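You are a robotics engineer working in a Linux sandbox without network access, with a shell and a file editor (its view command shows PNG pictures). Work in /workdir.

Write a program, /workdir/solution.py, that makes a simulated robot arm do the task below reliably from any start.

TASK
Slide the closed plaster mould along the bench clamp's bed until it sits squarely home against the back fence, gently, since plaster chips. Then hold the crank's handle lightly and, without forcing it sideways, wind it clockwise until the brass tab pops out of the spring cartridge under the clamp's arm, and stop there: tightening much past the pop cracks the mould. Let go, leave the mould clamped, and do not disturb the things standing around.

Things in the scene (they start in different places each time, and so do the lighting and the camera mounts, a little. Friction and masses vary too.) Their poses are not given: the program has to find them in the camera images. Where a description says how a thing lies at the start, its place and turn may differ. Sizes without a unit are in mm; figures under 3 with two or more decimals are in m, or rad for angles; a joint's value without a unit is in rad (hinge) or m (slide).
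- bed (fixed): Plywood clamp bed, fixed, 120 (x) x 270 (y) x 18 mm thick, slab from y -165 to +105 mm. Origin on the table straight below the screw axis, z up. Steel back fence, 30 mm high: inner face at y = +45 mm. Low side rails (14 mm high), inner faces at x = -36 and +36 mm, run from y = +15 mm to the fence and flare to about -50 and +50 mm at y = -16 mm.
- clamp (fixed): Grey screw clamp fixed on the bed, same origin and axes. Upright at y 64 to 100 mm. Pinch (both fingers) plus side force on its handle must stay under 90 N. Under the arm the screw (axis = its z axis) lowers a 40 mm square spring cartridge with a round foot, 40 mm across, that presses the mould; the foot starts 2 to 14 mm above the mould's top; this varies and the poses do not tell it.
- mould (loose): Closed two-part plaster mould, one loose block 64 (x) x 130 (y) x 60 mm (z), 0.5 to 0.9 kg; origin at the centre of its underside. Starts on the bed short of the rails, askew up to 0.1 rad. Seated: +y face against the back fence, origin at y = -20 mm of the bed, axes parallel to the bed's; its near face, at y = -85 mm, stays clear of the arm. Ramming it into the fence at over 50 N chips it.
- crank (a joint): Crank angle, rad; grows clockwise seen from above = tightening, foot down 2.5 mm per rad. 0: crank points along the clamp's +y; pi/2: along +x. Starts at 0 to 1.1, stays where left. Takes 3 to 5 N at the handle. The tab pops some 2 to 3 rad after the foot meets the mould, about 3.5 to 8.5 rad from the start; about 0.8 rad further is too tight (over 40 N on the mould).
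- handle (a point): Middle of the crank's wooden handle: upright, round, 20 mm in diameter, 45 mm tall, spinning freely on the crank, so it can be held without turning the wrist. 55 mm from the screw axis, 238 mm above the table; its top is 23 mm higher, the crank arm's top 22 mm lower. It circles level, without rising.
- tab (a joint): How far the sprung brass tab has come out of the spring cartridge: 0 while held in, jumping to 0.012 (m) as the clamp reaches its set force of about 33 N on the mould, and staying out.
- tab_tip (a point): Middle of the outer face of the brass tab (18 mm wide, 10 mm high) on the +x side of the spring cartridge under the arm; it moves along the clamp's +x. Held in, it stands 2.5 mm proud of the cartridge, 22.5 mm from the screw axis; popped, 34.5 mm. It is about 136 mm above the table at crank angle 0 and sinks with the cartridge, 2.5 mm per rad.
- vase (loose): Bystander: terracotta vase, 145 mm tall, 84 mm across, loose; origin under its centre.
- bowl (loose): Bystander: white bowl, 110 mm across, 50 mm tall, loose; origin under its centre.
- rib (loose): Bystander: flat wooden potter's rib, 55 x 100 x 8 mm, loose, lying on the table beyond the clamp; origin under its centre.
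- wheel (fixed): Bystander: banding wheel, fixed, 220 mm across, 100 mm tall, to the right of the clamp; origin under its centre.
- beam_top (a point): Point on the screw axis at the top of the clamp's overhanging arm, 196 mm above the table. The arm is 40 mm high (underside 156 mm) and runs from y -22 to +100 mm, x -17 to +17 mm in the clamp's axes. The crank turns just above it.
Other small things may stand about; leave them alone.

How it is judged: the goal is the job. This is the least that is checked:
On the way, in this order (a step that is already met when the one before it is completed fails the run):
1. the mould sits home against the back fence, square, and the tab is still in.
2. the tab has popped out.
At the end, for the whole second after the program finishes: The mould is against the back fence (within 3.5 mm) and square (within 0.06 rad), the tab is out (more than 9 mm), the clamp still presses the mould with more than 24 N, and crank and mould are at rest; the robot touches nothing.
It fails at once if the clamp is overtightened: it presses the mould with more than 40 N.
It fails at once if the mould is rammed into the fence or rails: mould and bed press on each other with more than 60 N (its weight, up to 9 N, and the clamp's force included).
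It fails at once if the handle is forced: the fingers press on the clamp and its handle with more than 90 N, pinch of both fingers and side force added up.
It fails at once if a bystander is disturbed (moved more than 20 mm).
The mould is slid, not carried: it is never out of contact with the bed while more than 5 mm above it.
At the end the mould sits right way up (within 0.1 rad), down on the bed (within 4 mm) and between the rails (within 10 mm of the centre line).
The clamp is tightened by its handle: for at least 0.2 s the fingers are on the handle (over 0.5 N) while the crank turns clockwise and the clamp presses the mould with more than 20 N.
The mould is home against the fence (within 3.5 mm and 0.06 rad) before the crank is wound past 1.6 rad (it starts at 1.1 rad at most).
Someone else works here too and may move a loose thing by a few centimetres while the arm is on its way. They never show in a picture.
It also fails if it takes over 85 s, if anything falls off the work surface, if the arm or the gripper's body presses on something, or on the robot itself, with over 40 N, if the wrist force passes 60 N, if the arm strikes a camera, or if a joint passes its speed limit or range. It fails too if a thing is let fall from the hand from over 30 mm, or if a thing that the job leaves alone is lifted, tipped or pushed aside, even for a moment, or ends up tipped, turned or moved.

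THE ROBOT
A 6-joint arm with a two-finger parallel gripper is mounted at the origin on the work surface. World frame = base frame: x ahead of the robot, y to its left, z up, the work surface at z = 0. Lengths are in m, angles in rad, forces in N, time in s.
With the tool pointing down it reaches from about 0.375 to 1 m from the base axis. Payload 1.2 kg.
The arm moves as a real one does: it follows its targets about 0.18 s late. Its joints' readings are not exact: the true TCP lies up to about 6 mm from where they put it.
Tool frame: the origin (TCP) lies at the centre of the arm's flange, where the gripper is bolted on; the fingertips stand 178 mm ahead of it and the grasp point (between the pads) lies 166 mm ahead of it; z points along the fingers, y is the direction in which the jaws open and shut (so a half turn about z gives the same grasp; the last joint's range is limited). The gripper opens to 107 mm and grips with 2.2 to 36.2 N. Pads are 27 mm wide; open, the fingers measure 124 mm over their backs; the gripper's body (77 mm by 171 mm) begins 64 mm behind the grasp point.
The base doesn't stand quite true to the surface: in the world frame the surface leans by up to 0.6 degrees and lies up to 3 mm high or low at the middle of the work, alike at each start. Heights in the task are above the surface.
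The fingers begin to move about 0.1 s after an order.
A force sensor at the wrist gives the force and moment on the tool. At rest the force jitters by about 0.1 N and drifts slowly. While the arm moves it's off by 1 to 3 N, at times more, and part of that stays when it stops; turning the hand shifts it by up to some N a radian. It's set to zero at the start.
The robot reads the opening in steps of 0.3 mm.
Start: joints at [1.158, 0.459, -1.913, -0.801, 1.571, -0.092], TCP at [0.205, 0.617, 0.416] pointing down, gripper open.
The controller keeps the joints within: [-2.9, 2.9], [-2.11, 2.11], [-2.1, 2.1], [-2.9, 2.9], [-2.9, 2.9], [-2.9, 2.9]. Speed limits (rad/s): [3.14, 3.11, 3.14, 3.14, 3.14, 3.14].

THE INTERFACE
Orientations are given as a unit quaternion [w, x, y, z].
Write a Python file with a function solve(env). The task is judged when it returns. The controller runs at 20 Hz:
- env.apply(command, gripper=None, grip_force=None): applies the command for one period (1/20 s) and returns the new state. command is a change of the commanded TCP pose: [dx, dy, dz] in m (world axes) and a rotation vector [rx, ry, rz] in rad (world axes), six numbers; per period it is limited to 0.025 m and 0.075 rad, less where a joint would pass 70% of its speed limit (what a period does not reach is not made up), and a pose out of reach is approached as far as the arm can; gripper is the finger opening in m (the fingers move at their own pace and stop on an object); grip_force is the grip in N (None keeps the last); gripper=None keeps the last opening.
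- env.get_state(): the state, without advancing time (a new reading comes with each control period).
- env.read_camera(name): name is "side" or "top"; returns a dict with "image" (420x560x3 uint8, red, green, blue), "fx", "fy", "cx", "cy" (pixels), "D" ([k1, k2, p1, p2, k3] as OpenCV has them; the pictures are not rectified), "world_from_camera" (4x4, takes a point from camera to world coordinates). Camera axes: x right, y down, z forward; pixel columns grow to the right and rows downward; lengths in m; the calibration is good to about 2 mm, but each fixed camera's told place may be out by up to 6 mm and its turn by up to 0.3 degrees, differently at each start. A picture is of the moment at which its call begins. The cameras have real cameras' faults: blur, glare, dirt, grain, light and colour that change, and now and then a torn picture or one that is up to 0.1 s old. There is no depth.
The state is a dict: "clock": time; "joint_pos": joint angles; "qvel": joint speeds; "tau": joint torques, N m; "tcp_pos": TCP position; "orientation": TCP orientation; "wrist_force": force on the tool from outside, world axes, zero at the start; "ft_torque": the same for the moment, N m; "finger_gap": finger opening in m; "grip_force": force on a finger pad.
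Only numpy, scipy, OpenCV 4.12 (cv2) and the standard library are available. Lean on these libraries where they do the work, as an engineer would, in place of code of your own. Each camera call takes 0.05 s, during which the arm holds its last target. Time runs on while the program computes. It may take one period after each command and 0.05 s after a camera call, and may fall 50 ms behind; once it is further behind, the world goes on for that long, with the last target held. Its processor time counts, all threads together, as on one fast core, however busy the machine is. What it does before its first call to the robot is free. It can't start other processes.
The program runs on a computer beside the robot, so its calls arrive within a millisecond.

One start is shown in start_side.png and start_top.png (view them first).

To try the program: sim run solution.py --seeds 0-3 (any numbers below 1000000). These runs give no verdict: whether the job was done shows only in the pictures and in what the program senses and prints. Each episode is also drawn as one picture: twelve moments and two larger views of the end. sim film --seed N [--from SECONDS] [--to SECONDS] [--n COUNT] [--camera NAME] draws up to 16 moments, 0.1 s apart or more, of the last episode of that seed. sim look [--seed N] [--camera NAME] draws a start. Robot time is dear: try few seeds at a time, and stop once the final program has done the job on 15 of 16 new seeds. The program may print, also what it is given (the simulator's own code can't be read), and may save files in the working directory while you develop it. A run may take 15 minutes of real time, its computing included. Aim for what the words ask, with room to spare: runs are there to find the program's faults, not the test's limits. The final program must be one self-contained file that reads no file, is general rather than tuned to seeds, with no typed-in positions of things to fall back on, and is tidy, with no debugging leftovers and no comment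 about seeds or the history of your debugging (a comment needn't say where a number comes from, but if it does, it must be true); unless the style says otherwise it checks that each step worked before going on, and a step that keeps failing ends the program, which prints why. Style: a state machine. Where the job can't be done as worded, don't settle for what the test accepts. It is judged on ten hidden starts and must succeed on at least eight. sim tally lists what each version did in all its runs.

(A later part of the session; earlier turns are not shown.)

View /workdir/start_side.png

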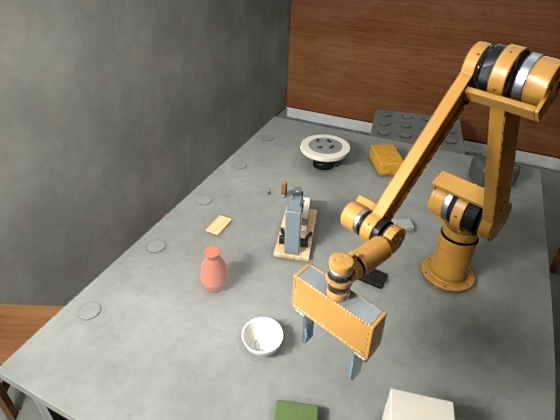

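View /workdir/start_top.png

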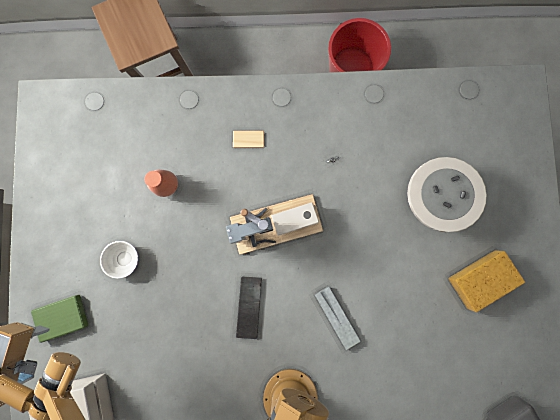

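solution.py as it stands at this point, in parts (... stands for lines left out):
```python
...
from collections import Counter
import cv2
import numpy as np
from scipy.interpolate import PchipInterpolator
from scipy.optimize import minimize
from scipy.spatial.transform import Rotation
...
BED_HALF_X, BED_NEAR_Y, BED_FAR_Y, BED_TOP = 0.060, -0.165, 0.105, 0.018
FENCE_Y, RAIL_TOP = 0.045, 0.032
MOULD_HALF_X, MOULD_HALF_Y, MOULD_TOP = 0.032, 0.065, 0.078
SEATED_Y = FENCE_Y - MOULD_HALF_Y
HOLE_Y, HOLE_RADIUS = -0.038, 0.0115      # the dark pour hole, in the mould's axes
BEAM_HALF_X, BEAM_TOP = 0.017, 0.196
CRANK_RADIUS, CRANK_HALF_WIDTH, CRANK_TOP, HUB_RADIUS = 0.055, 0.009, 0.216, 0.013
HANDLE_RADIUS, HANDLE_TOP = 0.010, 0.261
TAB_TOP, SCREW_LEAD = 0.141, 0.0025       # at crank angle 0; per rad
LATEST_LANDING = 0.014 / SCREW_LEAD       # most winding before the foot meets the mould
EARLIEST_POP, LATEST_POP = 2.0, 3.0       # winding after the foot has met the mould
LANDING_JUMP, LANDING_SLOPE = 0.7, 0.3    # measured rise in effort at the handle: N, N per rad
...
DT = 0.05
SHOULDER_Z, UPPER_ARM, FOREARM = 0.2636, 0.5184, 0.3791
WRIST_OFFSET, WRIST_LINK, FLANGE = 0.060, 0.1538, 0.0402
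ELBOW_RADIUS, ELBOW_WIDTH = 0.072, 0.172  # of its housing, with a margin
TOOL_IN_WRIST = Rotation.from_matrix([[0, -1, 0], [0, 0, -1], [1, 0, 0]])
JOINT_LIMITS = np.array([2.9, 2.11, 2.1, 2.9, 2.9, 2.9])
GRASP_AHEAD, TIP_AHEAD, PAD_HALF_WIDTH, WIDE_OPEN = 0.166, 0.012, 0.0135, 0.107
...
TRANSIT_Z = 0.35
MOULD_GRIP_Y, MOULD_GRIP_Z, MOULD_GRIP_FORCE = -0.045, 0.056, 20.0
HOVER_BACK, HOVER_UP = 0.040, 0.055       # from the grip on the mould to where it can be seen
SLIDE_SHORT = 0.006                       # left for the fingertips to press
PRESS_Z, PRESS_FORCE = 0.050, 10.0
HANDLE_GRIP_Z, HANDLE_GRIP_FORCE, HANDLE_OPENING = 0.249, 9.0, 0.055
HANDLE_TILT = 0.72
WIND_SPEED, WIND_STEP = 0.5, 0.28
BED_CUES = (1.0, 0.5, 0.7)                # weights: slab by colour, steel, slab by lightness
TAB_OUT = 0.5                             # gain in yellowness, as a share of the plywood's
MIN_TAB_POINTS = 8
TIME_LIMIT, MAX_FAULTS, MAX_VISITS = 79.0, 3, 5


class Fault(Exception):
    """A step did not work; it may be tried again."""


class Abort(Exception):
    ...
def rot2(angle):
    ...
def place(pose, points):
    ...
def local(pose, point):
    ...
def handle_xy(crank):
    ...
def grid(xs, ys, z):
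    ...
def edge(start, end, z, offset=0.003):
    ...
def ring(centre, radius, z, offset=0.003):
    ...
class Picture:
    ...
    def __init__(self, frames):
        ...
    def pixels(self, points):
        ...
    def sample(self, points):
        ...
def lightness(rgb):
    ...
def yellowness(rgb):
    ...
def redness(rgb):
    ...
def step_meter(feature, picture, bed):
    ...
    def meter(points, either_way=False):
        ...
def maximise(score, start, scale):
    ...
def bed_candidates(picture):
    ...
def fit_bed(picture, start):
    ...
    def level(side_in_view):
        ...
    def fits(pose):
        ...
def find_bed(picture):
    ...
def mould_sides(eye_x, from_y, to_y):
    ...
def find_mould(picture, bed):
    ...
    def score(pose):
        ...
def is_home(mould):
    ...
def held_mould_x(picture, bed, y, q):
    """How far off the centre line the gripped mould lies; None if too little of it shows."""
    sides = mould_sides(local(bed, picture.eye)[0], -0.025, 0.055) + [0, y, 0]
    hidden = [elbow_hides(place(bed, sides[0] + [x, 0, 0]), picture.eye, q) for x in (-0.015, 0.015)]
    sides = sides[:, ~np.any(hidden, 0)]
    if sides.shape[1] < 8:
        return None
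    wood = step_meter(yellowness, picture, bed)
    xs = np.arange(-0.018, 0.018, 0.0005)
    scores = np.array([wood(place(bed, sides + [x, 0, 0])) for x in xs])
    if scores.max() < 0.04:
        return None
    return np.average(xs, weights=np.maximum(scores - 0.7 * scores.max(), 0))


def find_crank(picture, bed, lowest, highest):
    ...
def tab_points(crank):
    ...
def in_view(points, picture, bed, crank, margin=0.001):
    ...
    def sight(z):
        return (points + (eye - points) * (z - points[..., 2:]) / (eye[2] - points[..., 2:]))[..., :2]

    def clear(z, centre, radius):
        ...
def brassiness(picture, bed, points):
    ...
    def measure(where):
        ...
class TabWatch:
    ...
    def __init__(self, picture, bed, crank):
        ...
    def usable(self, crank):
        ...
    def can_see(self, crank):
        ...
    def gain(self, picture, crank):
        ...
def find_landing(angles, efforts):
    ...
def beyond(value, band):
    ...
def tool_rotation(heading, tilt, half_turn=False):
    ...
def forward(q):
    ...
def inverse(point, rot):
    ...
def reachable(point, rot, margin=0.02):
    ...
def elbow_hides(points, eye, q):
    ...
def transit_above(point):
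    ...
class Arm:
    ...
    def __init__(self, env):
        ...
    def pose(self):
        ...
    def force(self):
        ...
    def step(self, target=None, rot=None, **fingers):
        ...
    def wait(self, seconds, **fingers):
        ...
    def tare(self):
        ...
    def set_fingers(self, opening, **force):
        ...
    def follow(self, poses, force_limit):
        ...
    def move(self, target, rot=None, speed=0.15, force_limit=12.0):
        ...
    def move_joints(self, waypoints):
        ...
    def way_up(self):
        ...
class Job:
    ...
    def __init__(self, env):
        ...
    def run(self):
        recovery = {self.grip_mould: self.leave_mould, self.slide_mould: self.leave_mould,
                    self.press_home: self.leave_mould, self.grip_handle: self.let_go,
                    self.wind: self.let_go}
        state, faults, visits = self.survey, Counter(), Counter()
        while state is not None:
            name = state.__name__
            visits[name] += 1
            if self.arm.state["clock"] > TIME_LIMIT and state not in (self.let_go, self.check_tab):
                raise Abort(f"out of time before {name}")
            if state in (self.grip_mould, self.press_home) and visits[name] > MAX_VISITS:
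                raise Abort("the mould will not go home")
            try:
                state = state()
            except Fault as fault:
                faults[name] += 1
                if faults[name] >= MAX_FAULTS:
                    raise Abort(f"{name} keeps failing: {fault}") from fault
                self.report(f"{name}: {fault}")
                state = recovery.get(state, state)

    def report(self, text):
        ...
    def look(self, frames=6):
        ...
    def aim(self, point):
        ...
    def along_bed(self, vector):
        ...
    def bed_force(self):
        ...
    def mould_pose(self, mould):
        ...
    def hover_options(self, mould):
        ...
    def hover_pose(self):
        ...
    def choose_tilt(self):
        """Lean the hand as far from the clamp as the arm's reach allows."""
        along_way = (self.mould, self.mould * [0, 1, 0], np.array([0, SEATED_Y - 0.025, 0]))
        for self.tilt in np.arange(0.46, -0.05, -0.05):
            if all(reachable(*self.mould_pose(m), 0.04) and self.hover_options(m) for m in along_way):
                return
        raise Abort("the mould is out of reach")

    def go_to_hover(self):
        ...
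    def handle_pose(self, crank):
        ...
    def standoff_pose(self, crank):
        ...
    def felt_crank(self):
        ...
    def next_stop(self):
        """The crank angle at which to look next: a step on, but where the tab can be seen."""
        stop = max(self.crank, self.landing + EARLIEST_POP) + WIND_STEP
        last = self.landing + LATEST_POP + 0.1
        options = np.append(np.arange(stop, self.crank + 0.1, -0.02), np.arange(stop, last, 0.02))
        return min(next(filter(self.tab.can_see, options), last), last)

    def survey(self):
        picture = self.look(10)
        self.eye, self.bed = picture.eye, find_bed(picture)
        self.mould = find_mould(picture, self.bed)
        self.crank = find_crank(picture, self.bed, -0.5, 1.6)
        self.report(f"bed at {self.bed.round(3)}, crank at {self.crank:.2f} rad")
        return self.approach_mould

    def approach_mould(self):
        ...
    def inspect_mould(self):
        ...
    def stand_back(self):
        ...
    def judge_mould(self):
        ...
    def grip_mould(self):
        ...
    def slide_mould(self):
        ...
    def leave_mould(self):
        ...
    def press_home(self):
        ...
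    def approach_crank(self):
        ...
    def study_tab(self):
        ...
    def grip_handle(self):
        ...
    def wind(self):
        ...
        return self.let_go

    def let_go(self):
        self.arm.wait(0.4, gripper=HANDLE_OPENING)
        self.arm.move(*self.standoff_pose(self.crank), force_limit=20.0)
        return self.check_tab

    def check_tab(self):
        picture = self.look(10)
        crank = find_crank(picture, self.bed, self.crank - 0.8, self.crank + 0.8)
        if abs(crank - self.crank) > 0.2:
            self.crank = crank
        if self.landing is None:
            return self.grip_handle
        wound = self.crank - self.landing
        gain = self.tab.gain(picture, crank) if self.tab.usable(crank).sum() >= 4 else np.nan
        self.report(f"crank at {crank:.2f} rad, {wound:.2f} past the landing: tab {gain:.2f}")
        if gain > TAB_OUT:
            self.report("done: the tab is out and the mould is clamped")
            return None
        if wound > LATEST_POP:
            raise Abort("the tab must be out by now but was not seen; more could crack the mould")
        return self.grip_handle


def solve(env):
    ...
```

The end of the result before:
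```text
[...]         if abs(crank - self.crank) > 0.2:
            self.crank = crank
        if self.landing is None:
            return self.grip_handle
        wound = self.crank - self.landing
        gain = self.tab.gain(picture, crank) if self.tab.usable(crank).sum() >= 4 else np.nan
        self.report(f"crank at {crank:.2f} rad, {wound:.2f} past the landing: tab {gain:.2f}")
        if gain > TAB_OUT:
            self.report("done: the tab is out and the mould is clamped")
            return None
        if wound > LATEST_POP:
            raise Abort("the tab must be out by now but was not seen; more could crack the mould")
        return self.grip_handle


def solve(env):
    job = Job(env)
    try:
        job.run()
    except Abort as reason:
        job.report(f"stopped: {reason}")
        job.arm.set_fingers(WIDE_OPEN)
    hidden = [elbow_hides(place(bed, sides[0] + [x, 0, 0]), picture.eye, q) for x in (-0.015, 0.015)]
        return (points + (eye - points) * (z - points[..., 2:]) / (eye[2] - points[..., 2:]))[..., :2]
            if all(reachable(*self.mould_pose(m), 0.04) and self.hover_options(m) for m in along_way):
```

```bash
cd /workdir; python3 - <<'E'
s=open('solution.py').read()
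def rep(a,b,n=1):
    global s
    assert s.count(a)==n,(a,s.count(a)); s=s.replace(a,b)
rep('''self.grip_handle: self.let_go,
                    self.wind: self.let_go}''','''self.grip_handle: self.refind_handle,
                    self.wind: self.refind_handle}''')
rep('''    def check_tab(self):
        picture = self.look(10)
        crank = find_crank(picture, self.bed, self.crank - 0.8, self.crank + 0.8)
        if abs(crank - self.crank) > 0.2:
            self.crank = crank
        if self.landing is None:
            return self.grip_handle
''','''    def refind_handle(self):
        self.let_go()
        self.crank = find_crank(self.look(), self.bed, self.crank - 1.0, self.crank + 1.0)
        return self.grip_handle if self.landing is None else self.check_tab

    def check_tab(self):
        picture = self.look(10)
        seen = find_crank(picture, self.bed, self.crank - 0.7, self.crank + 0.7)
        crank = np.clip(seen, self.crank - 0.15, self.crank + 0.15)
''')
rep('''    hidden = [elbow_hides(place(bed, sides[0] + [x, 0, 0]), picture.eye, q) for x in (-0.015, 0.015)]''','''    hidden = [elbow_hides(place(bed, sides[0] + [x, 0, 0]), picture.eye, q)
              for x in (-0.015, 0.015)]''')
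rep('''        return (points + (eye - points) * (z - points[..., 2:]) / (eye[2] - points[..., 2:]))[..., :2]''','''        share = (z - points[..., 2:]) / (eye[2] - points[..., 2:])
        return (points + (eye - points) * share)[..., :2]''')
rep('''and self.hover_options(m) for m in along_way):''','''and self.hover_options(m)
                   for m in along_way):''')
rep('''    def survey(self):''','''    # The states, in the order in which the job passes through them.

    def survey(self):''')
rep("MIN_TAB_POINTS = 8\n","MIN_TAB_POINTS = 8                        # in view, for a look at the tab to be worth planning\n")
rep("past the landing: tab {gain:.2f}","past the landing, brass {gain:.2f}")
open('solution.py','w').write(s)
E
sim run solution.py --seeds 100-107
```

```text
seed 100: ran (53.99 s, 0.29 s of it while the program computed)
  peaks (forces smoothed over 0.04 s; joint_speed as a share of its limit): {'wrist_N': 13.99, 'joint_speed': 0.49}
  printed:
    [ 0.8 s] bed at [ 0.485  0.136 -0.368], crank at 0.68 rad
    [ 6.2 s] mould at [ 0.0016 -0.0914 -0.0365] on the bed
    [15.5 s] mould at [ 0.0013 -0.0239  0.0189] on the bed
    [23.3 s] mould pressed home with 11 N
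    [25.0 s] mould at [-0.     -0.0191 -0.0155] on the bed
    [39.8 s] the foot met the mould at 3.54 rad
    [43.2 s] crank at 5.77 rad, 2.28 past the landing, brass 0.01
    [47.9 s] crank at 6.04 rad, 2.55 past the landing, brass -0.02
    [52.7 s] crank at 6.33 rad, 2.82 past the landing, brass 1.79
    [52.7 s] done: the tab is out and the mould is clamped
seed 101: ran (55.48 s, 0.38 s of it while the program computed)
  peaks (forces smoothed over 0.04 s; joint_speed as a share of its limit): {'wrist_N': 12.31, 'joint_speed': 0.49}
  printed:
    [ 0.9 s] bed at [0.585 0.02  0.069], crank at 0.45 rad
    [ 6.5 s] mould at [ 0.006 -0.091  0.034] on the bed
    [16.0 s] mould at [ 0.0024 -0.0252 -0.0262] on the bed
    [23.6 s] mould pressed home with 12 N
    [25.5 s] mould at [ 0.0023 -0.0202 -0.02  ] on the bed
    [44.4 s] the foot met the mould at 5.45 rad
    [48.0 s] crank at 7.63 rad, 2.17 past the landing, brass 0.01
    [54.2 s] crank at 8.22 rad, 2.72 past the landing, brass 1.57
    [54.2 s] done: the tab is out and the mould is clamped
seed 102: ran (51.93 s, 0.42 s of it while the program computed)
  peaks (forces smoothed over 0.04 s; joint_speed as a share of its limit): {'wrist_N': 14.18, 'joint_speed': 0.49}
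  printed:
    [ 0.9 s] bed at [ 0.439  0.018 -0.158], crank at 0.85 rad
    [ 6.8 s] mould at [ 0.0053 -0.0914 -0.032 ] on the bed
    [15.7 s] mould at [ 0.0005 -0.024   0.0398] on the bed
    [22.0 s] mould pressed home with 11 N
    [23.6 s] mould at [-0.0015 -0.02    0.0032] on the bed
    [38.3 s] the foot met the mould at 3.65 rad
    [41.6 s] crank at 5.90 rad, 2.28 past the landing, brass -0.00
    [46.1 s] crank at 6.20 rad, 2.55 past the landing, brass -0.00
    [50.6 s] crank at 6.50 rad, 2.82 past the landing, brass 1.55
    [50.6 s] done: the tab is out and the mould is clamped
seed 103: ran (51.28 s, 0.28 s of it while the program computed)
  peaks (forces smoothed over 0.04 s; joint_speed as a share of its limit): {'wrist_N': 12.9, 'joint_speed': 0.5}
  printed:
    [ 0.8 s] bed at [0.555 0.132 0.29 ], crank at 0.45 rad
    [ 6.1 s] mould at [ 0.0024 -0.0864  0.0434] on the bed
    [15.7 s] mould at [ 0.0016 -0.0245  0.0277] on the bed
    [22.7 s] mould pressed home with 11 N
    [24.5 s] mould at [-0.001  -0.0191 -0.0023] on the bed
    [36.7 s] the foot met the mould at 2.09 rad
    [40.2 s] crank at 4.41 rad, 2.24 past the landing, brass -0.04
    [45.2 s] crank at 4.61 rad, 2.49 past the landing, brass -0.03
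    [50.0 s] crank at 4.83 rad, 2.77 past the landing, brass 1.28
    [50.0 s] done: the tab is out and the mould is clamped
seed 104: ran (50.16 s, 0.26 s of it while the program computed)
  peaks (forces smoothed over 0.04 s; joint_speed as a share of its limit): {'wrist_N': 12.47, 'joint_speed': 0.49}
  printed:
    [ 0.8 s] bed at [ 0.539  0.058 -0.301], crank at 0.79 rad
    [ 6.4 s] mould at [ 0.0012 -0.0803  0.0152] on the bed
    [15.0 s] mould at [-0.0006 -0.0248 -0.029 ] on the bed
    [22.2 s] mould pressed home with 12 N
    [24.0 s] mould at [ 0.0008 -0.0194  0.0058] on the bed
    [36.7 s] the foot met the mould at 2.61 rad
    [40.0 s] crank at 4.91 rad, 2.25 past the landing, brass -0.02
    [44.5 s] crank at 5.17 rad, 2.53 past the landing, brass -0.03
    [48.9 s] crank at 5.42 rad, 2.80 past the landing, brass 1.93
    [48.9 s] done: the tab is out and the mould is clamped
seed 105: ran (65.09 s, 0.29 s of it while the program computed)
  peaks (forces smoothed over 0.04 s; joint_speed as a share of its limit): {'wrist_N': 12.79, 'joint_speed': 0.5}
  printed:
    [ 0.8 s] bed at [0.506 0.08  0.003], crank at 0.21 rad
    [ 6.3 s] mould at [ 0.0012 -0.0883  0.0384] on the bed
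    [15.5 s] mould at [ 0.0017 -0.024   0.043 ] on the bed
    [22.1 s] mould pressed home with 11 N
    [23.9 s] mould at [-0.0011 -0.019   0.0308] on the bed
    [30.4 s] mould pressed home with 12 N
    [32.2 s] mould at [-0.0013 -0.0182  0.0067] on the bed
    [49.9 s] the foot met the mould at 4.63 rad
    [53.5 s] crank at 6.89 rad, 2.26 past the landing, brass -0.06
    [58.5 s] crank at 7.15 rad, 2.52 past the landing, brass -0.07
    [63.8 s] crank at 7.43 rad, 2.79 past the landing, brass 1.45
    [63.8 s] done: the tab is out and the mould is clamped
seed 106: ran (59.09 s, 0.34 s of it while the program computed)
  peaks (forces smoothed over 0.04 s; joint_speed as a share of its limit): {'wrist_N': 12.11, 'joint_speed': 0.49}
  printed:
    [ 0.8 s] bed at [ 0.559  0.07  -0.025], crank at 1.06 rad
    [ 6.4 s] mould at [-0.0025 -0.094  -0.1048] on the bed
    [16.0 s] mould at [ 0.0021 -0.0247  0.015 ] on the bed
    [23.9 s] mould pressed home with 12 N
    [25.8 s] mould at [-0.0017 -0.0198  0.0123] on the bed
    [43.0 s] the foot met the mould at 5.08 rad
    [46.7 s] crank at 7.34 rad, 2.27 past the landing, brass 0.03
    [52.1 s] crank at 7.63 rad, 2.54 past the landing, brass 0.03
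    [57.8 s] crank at 7.91 rad, 2.80 past the landing, brass 1.09
    [57.8 s] done: the tab is out and the mould is clamped
seed 107: ran (67.34 s, 0.59 s of it while the program computed)
  peaks (forces smoothed over 0.04 s; joint_speed as a share of its limit): {'wrist_N': 12.49, 'joint_speed': 0.5}
  printed:
    [ 1.1 s] bed at [0.544 0.063 0.185], crank at 0.01 rad
    [ 6.6 s] mould at [-0.0041 -0.0814 -0.0535] on the bed
    [15.9 s] mould at [ 0.0002 -0.0243 -0.0034] on the bed
    [24.4 s] mould pressed home with 12 N
    [26.6 s] mould at [ 0.0009 -0.0201  0.0064] on the bed
    [45.8 s] the foot met the mould at 5.18 rad
    [49.4 s] crank at 7.44 rad, 2.23 past the landing, brass 0.07
    [54.8 s] crank at 7.74 rad, 2.50 past the landing, brass 0.01
    [60.0 s] crank at 7.86 rad, 2.62 past the landing, brass -0.14
    [66.0 s] crank at 8.34 rad, 3.07 past the landing, brass 0.91
    [66.0 s] done: the tab is out and the mould is clamped
seed 100 drawn, picture: /workdir/pics/film_37_100.png
seed 101 drawn, picture: /workdir/pics/film_37_101.png
seed 102 drawn, picture: /workdir/pics/film_37_102.png
seed 103 drawn, picture: /workdir/pics/film_37_103.png
seed 104 drawn, picture: /workdir/pics/film_37_104.png
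seed 105 drawn, picture: /workdir/pics/film_37_105.png
seed 106 drawn, picture: /workdir/pics/film_37_106.png
seed 107 drawn, picture: /workdir/pics/film_37_107.png
8 run
```

View /workdir/pics/film_37_107.png

```bash
cd /workdir; sim run solution.py --seeds 108-115; sim tally
```

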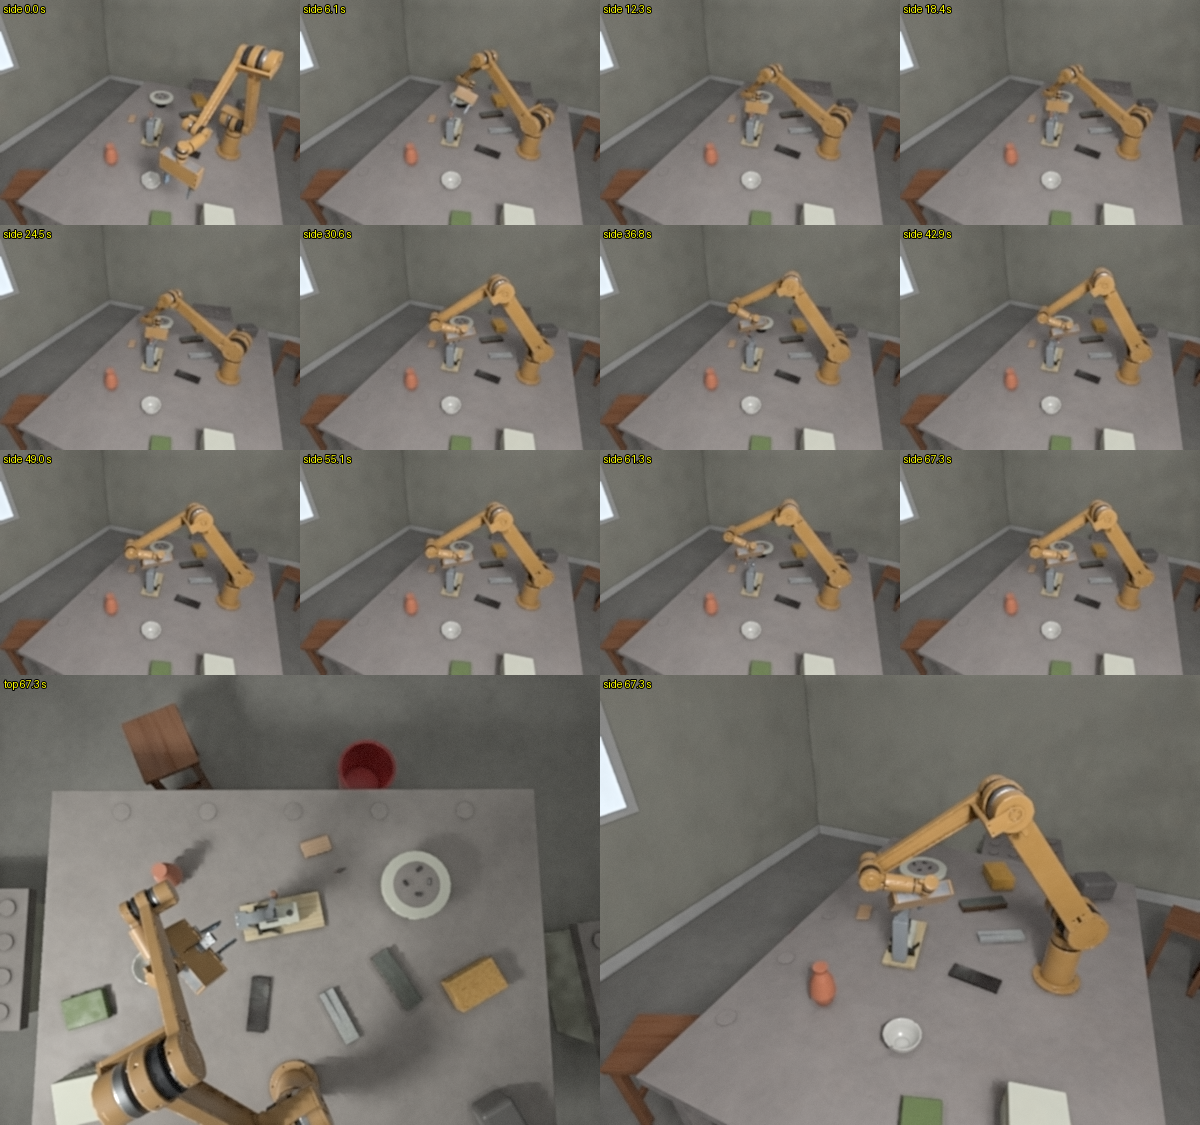

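```text
seed 108: ran (64.91 s, 0.36 s of it while the program computed)
  peaks (forces smoothed over 0.04 s; joint_speed as a share of its limit): {'wrist_N': 12.21, 'joint_speed': 0.49}
  printed:
    [ 0.9 s] bed at [ 0.539  0.033 -0.119], crank at 0.45 rad
    [ 6.6 s] mould at [-0.0008 -0.0844  0.0088] on the bed
    [15.3 s] mould at [ 0.0009 -0.0258  0.009 ] on the bed
    [23.0 s] mould pressed home with 12 N
    [24.8 s] mould at [ 0.0001 -0.0199  0.0009] on the bed
    [43.1 s] the foot met the mould at 5.14 rad
    [46.8 s] crank at 7.39 rad, 2.22 past the landing, brass -0.00
    [52.2 s] crank at 7.67 rad, 2.49 past the landing, brass 0.05
    [57.5 s] crank at 7.78 rad, 2.60 past the landing, brass 0.01
    [63.6 s] crank at 8.22 rad, 3.03 past the landing, brass 1.18
    [63.6 s] done: the tab is out and the mould is clamped
seed 109: ran (58.32 s, 0.37 s of it while the program computed)
  peaks (forces smoothed over 0.04 s; joint_speed as a share of its limit): {'wrist_N': 12.59, 'joint_speed': 0.5}
  printed:
    [ 0.9 s] bed at [ 0.516  0.096 -0.133], crank at 0.70 rad
    [ 6.3 s] mould at [ 0.0001 -0.0775  0.0078] on the bed
    [14.9 s] mould at [ 0.001  -0.0249 -0.0102] on the bed
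    [23.3 s] mould pressed home with 12 N
    [25.1 s] mould at [ 0.0003 -0.0197 -0.0071] on the bed
    [42.5 s] the foot met the mould at 4.84 rad
    [46.1 s] crank at 7.08 rad, 2.23 past the landing, brass -0.01
    [51.5 s] crank at 7.36 rad, 2.50 past the landing, brass 0.03
    [57.0 s] crank at 7.63 rad, 2.75 past the landing, brass 1.96
    [57.0 s] done: the tab is out and the mould is clamped
seed 110: ran (53.77 s, 0.37 s of it while the program computed)
  peaks (forces smoothed over 0.04 s; joint_speed as a share of its limit): {'wrist_N': 12.14, 'joint_speed': 0.5}
  printed:
    [ 0.9 s] bed at [0.561 0.029 0.   ], crank at 0.07 rad
    [ 6.5 s] mould at [-0.0038 -0.0874 -0.0421] on the bed
    [15.5 s] mould at [-0.0009 -0.0233 -0.0566] on the bed
    [23.2 s] mould pressed home with 11 N
    [25.0 s] mould at [ 0.0026 -0.0203 -0.0227] on the bed
    [40.3 s] the foot met the mould at 3.37 rad
    [43.6 s] crank at 5.63 rad, 2.27 past the landing, brass 0.04
    [48.0 s] crank at 5.87 rad, 2.53 past the landing, brass 0.04
    [52.5 s] crank at 6.14 rad, 2.81 past the landing, brass 1.78
    [52.5 s] done: the tab is out and the mould is clamped
seed 111: ran (55.88 s, 0.38 s of it while the program computed)
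  peaks (forces smoothed over 0.04 s; joint_speed as a share of its limit): {'wrist_N': 13.41, 'joint_speed': 0.49}
  printed:
    [ 0.9 s] bed at [ 0.435 -0.087  0.121], crank at 0.08 rad
    [ 7.2 s] mould at [-0.0035 -0.0915  0.0337] on the bed
    [16.1 s] mould at [ 0.0014 -0.0247 -0.0154] on the bed
    [23.9 s] mould pressed home with 12 N
    [25.6 s] mould at [ 0.0022 -0.0198 -0.0066] on the bed
    [42.4 s] the foot met the mould at 4.03 rad
    [45.6 s] crank at 6.32 rad, 2.23 past the landing, brass 0.01
    [50.1 s] crank at 6.59 rad, 2.51 past the landing, brass -0.00
    [54.6 s] crank at 6.85 rad, 2.78 past the landing, brass 1.90
    [54.6 s] done: the tab is out and the mould is clamped
seed 112: ran (49.14 s, 0.39 s of it while the program computed)
  peaks (forces smoothed over 0.04 s; joint_speed as a share of its limit): {'wrist_N': 14.16, 'joint_speed': 0.51}
  printed:
    [ 0.9 s] bed at [ 0.5    0.217 -0.385], crank at 1.09 rad
    [ 6.1 s] mould at [-0.0028 -0.0832  0.0705] on the bed
    [15.0 s] mould at [ 0.0009 -0.0248  0.0185] on the bed
    [21.2 s] mould pressed home with 12 N
    [22.9 s] mould at [-0.0001 -0.0202  0.0006] on the bed
    [35.5 s] the foot met the mould at 2.79 rad
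    [38.8 s] crank at 4.96 rad, 2.28 past the landing, brass -0.01
    [43.3 s] crank at 5.23 rad, 2.54 past the landing, brass -0.01
    [47.8 s] crank at 5.55 rad, 2.82 past the landing, brass 1.77
    [47.8 s] done: the tab is out and the mould is clamped
seed 113: ran (59.37 s, 0.37 s of it while the program computed)
  peaks (forces smoothed over 0.04 s; joint_speed as a share of its limit): {'wrist_N': 12.9, 'joint_speed': 0.5}
  printed:
    [ 0.9 s] bed at [0.503 0.116 0.087], crank at 0.28 rad
    [ 6.3 s] mould at [-0.0063 -0.082   0.023 ] on the bed
    [15.5 s] mould at [ 0.0029 -0.0241  0.0356] on the bed
    [23.0 s] mould pressed home with 11 N
    [25.1 s] mould at [ 0.0008 -0.0194 -0.0013] on the bed
    [43.5 s] the foot met the mould at 5.06 rad
    [47.2 s] crank at 7.33 rad, 2.25 past the landing, brass 0.01
    [52.5 s] crank at 7.61 rad, 2.53 past the landing, brass 0.01
    [58.1 s] crank at 7.87 rad, 2.78 past the landing, brass 1.37
    [58.1 s] done: the tab is out and the mould is clamped
seed 114: ran (59.11 s, 0.41 s of it while the program computed)
  peaks (forces smoothed over 0.04 s; joint_speed as a share of its limit): {'wrist_N': 12.44, 'joint_speed': 0.49}
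  printed:
    [ 0.9 s] bed at [ 0.571 -0.039  0.163], crank at 0.57 rad
    [ 6.8 s] mould at [ 0.005  -0.0934 -0.106 ] on the bed
    [16.2 s] mould at [-0.001  -0.0237 -0.0221] on the bed
    [24.1 s] mould pressed home with 11 N
    [25.9 s] mould at [ 0.0002 -0.0198  0.0068] on the bed
    [43.7 s] the foot met the mould at 5.01 rad
    [47.2 s] crank at 7.25 rad, 2.24 past the landing, brass -0.05
    [52.1 s] crank at 7.42 rad, 2.41 past the landing, brass -0.13
    [57.8 s] crank at 7.93 rad, 2.91 past the landing, brass 0.97
    [57.8 s] done: the tab is out and the mould is clamped
seed 115: ran (58.75 s, 0.45 s of it while the program computed)
  peaks (forces smoothed over 0.04 s; joint_speed as a share of its limit): {'wrist_N': 13.19, 'joint_speed': 0.5}
  printed:
    [ 0.9 s] bed at [0.475 0.015 0.253], crank at 0.47 rad
    [ 6.7 s] mould at [-0.0037 -0.0878 -0.0614] on the bed
    [16.1 s] mould at [-0.0003 -0.0238 -0.0356] on the bed
    [23.1 s] mould pressed home with 11 N
    [24.9 s] mould at [ 0.0031 -0.0198 -0.0146] on the bed
    [43.2 s] the foot met the mould at 5.14 rad
    [46.8 s] crank at 7.38 rad, 2.26 past the landing, brass 0.01
    [51.9 s] crank at 7.67 rad, 2.52 past the landing, brass 0.07
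    [57.5 s] crank at 8.09 rad, 2.93 past the landing, brass 1.05
    [57.5 s] done: the tab is out and the mould is clamped
seed 108 drawn, picture: /workdir/pics/film_45_108.png
seed 109 drawn, picture: /workdir/pics/film_45_109.png
seed 110 drawn, picture: /workdir/pics/film_45_110.png
seed 111 drawn, picture: /workdir/pics/film_45_111.png
seed 112 drawn, picture: /workdir/pics/film_45_112.png
seed 113 drawn, picture: /workdir/pics/film_45_113.png
seed 114 drawn, picture: /workdir/pics/film_45_114.png
seed 115 drawn, picture: /workdir/pics/film_45_115.png
8 run
version 1, grab.py: 12 runs, on seeds 0-11; peak wrist force 0 N, highest fall 0 mm, largest shift of a thing to be left alone 0 mm
version 2, dev.py: 1 runs, on seeds 2; peak wrist force 1 N, highest fall 0 mm, largest shift of a thing to be left alone 0 mm
version 3, dev.py: 1 runs, on seeds 2; peak wrist force 1 N, highest fall 0 mm, largest shift of a thing to be left alone 0 mm
version 4, dev.py: 1 runs, on seeds 2; peak wrist force 18 N, highest fall 0 mm, largest shift of a thing to be left alone 0 mm
version 5, dev.py: 4 runs, on seeds 0,8-9,11; peak wrist force 20 N, highest fall 0 mm, largest shift of a thing to be left alone 0 mm
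version 6, dev.py: 2 runs, on seeds 1,9; peak wrist force 12 N, highest fall 0 mm, largest shift of a thing to be left alone 0 mm
version 7, dev.py: 6 runs, on seeds 20-25; peak wrist force 13 N, highest fall 0 mm, largest shift of a thing to be left alone 0 mm
version 8, dev.py: 1 runs, on seeds 21; peak wrist force 13 N, highest fall 0 mm, largest shift of a thing to be left alone 0 mm
version 9, dev.py: 1 runs, on seeds 1; peak wrist force 12 N, highest fall 0 mm, largest shift of a thing to be left alone 0 mm
version 10, solution.py as it stands: 16 runs, on seeds 100-115; peak wrist force 14 N, highest fall 0 mm, largest shift of a thing to be left alone 0 mm
```

```bash
cd /workdir; python3 - <<'E'
import re,ast
s=open('solution.py').read();ast.parse(s)
names=set(re.findall(r'\b[A-Z][A-Z_]{2,}\b',s))|set(re.findall(r'def (\w+)',s))
print('used once:',[n for n in names if len(re.findall(r'\b%s\b'%n,s))<2]); print(len(s.splitlines()),re.findall(r'seed|open\(|pickle|debug',s))
E
sed -n 1,52p solution.py; mkdir -p dev; mv grab.py v*.py t?.py w.py an.py kin.py exp.py rec.py dev.py mc.py nudge.py lk.py pl.py el.py gb.py v*.png f_*.png data dev/; ls
```

```text
used once: ['TM_CCOEFF_NORMED', 'solve', 'BORDER_REPLICATE', 'INTER_LINEAR']
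870 []
"""Seat a plaster mould in a bench clamp and wind the clamp until its tab pops.

The top camera finds the bed, the mould and the crank. The arm grips the mould, centres it and
slides it between the rails, then presses it home with its fingertips. It winds the crank until
it feels the foot land on the mould. From where the pop is due it goes on in short steps, letting
go after each to uncover the tab for the camera. `Job` holds the state machine.
"""
from collections import Counter

import cv2
import numpy as np
from scipy.interpolate import PchipInterpolator
from scipy.optimize import minimize
from scipy.spatial.transform import Rotation

cv2.setNumThreads(1)

# The clamp and the mould (m, rad), in the bed's axes unless noted.
BED_HALF_X, BED_NEAR_Y, BED_FAR_Y, BED_TOP = 0.060, -0.165, 0.105, 0.018
FENCE_Y, RAIL_TOP = 0.045, 0.032
MOULD_HALF_X, MOULD_HALF_Y, MOULD_TOP = 0.032, 0.065, 0.078
SEATED_Y = FENCE_Y - MOULD_HALF_Y
HOLE_Y, HOLE_RADIUS = -0.038, 0.0115      # the dark pour hole, in the mould's axes
BEAM_HALF_X, BEAM_TOP = 0.017, 0.196
CRANK_RADIUS, CRANK_HALF_WIDTH, CRANK_TOP, HUB_RADIUS = 0.055, 0.009, 0.216, 0.013
HANDLE_RADIUS, HANDLE_TOP = 0.010, 0.261
TAB_TOP, SCREW_LEAD = 0.141, 0.0025       # at crank angle 0; per rad
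LATEST_LANDING = 0.014 / SCREW_LEAD       # most winding before the foot meets the mould
EARLIEST_POP, LATEST_POP = 2.0, 3.0       # winding after the foot has met the mould
LANDING_JUMP, LANDING_SLOPE = 0.7, 0.3    # measured rise in effort at the handle: N, N per rad

# The robot. The link lengths were fitted to its reported joint angles and tool poses.
DT = 0.05
SHOULDER_Z, UPPER_ARM, FOREARM = 0.2636, 0.5184, 0.3791
WRIST_OFFSET, WRIST_LINK, FLANGE = 0.060, 0.1538, 0.0402
ELBOW_RADIUS, ELBOW_WIDTH = 0.072, 0.172  # of its housing, with a margin
TOOL_IN_WRIST = Rotation.from_matrix([[0, -1, 0], [0, 0, -1], [1, 0, 0]])
JOINT_LIMITS = np.array([2.9, 2.11, 2.1, 2.9, 2.9, 2.9])
GRASP_AHEAD, TIP_AHEAD, PAD_HALF_WIDTH, WIDE_OPEN = 0.166, 0.012, 0.0135, 0.107

# How the job is done.
TRANSIT_Z = 0.35
MOULD_GRIP_Y, MOULD_GRIP_Z, MOULD_GRIP_FORCE = -0.045, 0.056, 20.0
HOVER_BACK, HOVER_UP = 0.040, 0.055       # from the grip on the mould to where it can be seen
SLIDE_SHORT = 0.006                       # left for the fingertips to press
PRESS_Z, PRESS_FORCE = 0.050, 10.0
HANDLE_GRIP_Z, HANDLE_GRIP_FORCE, HANDLE_OPENING = 0.249, 9.0, 0.055
HANDLE_TILT = 0.72
WIND_SPEED, WIND_STEP = 0.5, 0.28
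BED_CUES = (1.0, 0.5, 0.7)                # weights: slab by colour, steel, slab by lightness
TAB_OUT = 0.5                             # gain in yellowness, as a share of the plywood's
MIN_TAB_POINTS = 8                        # in view, for a look at the tab to be worth planning
dev
pics
solution.py
start_side.png
start_top.png
```

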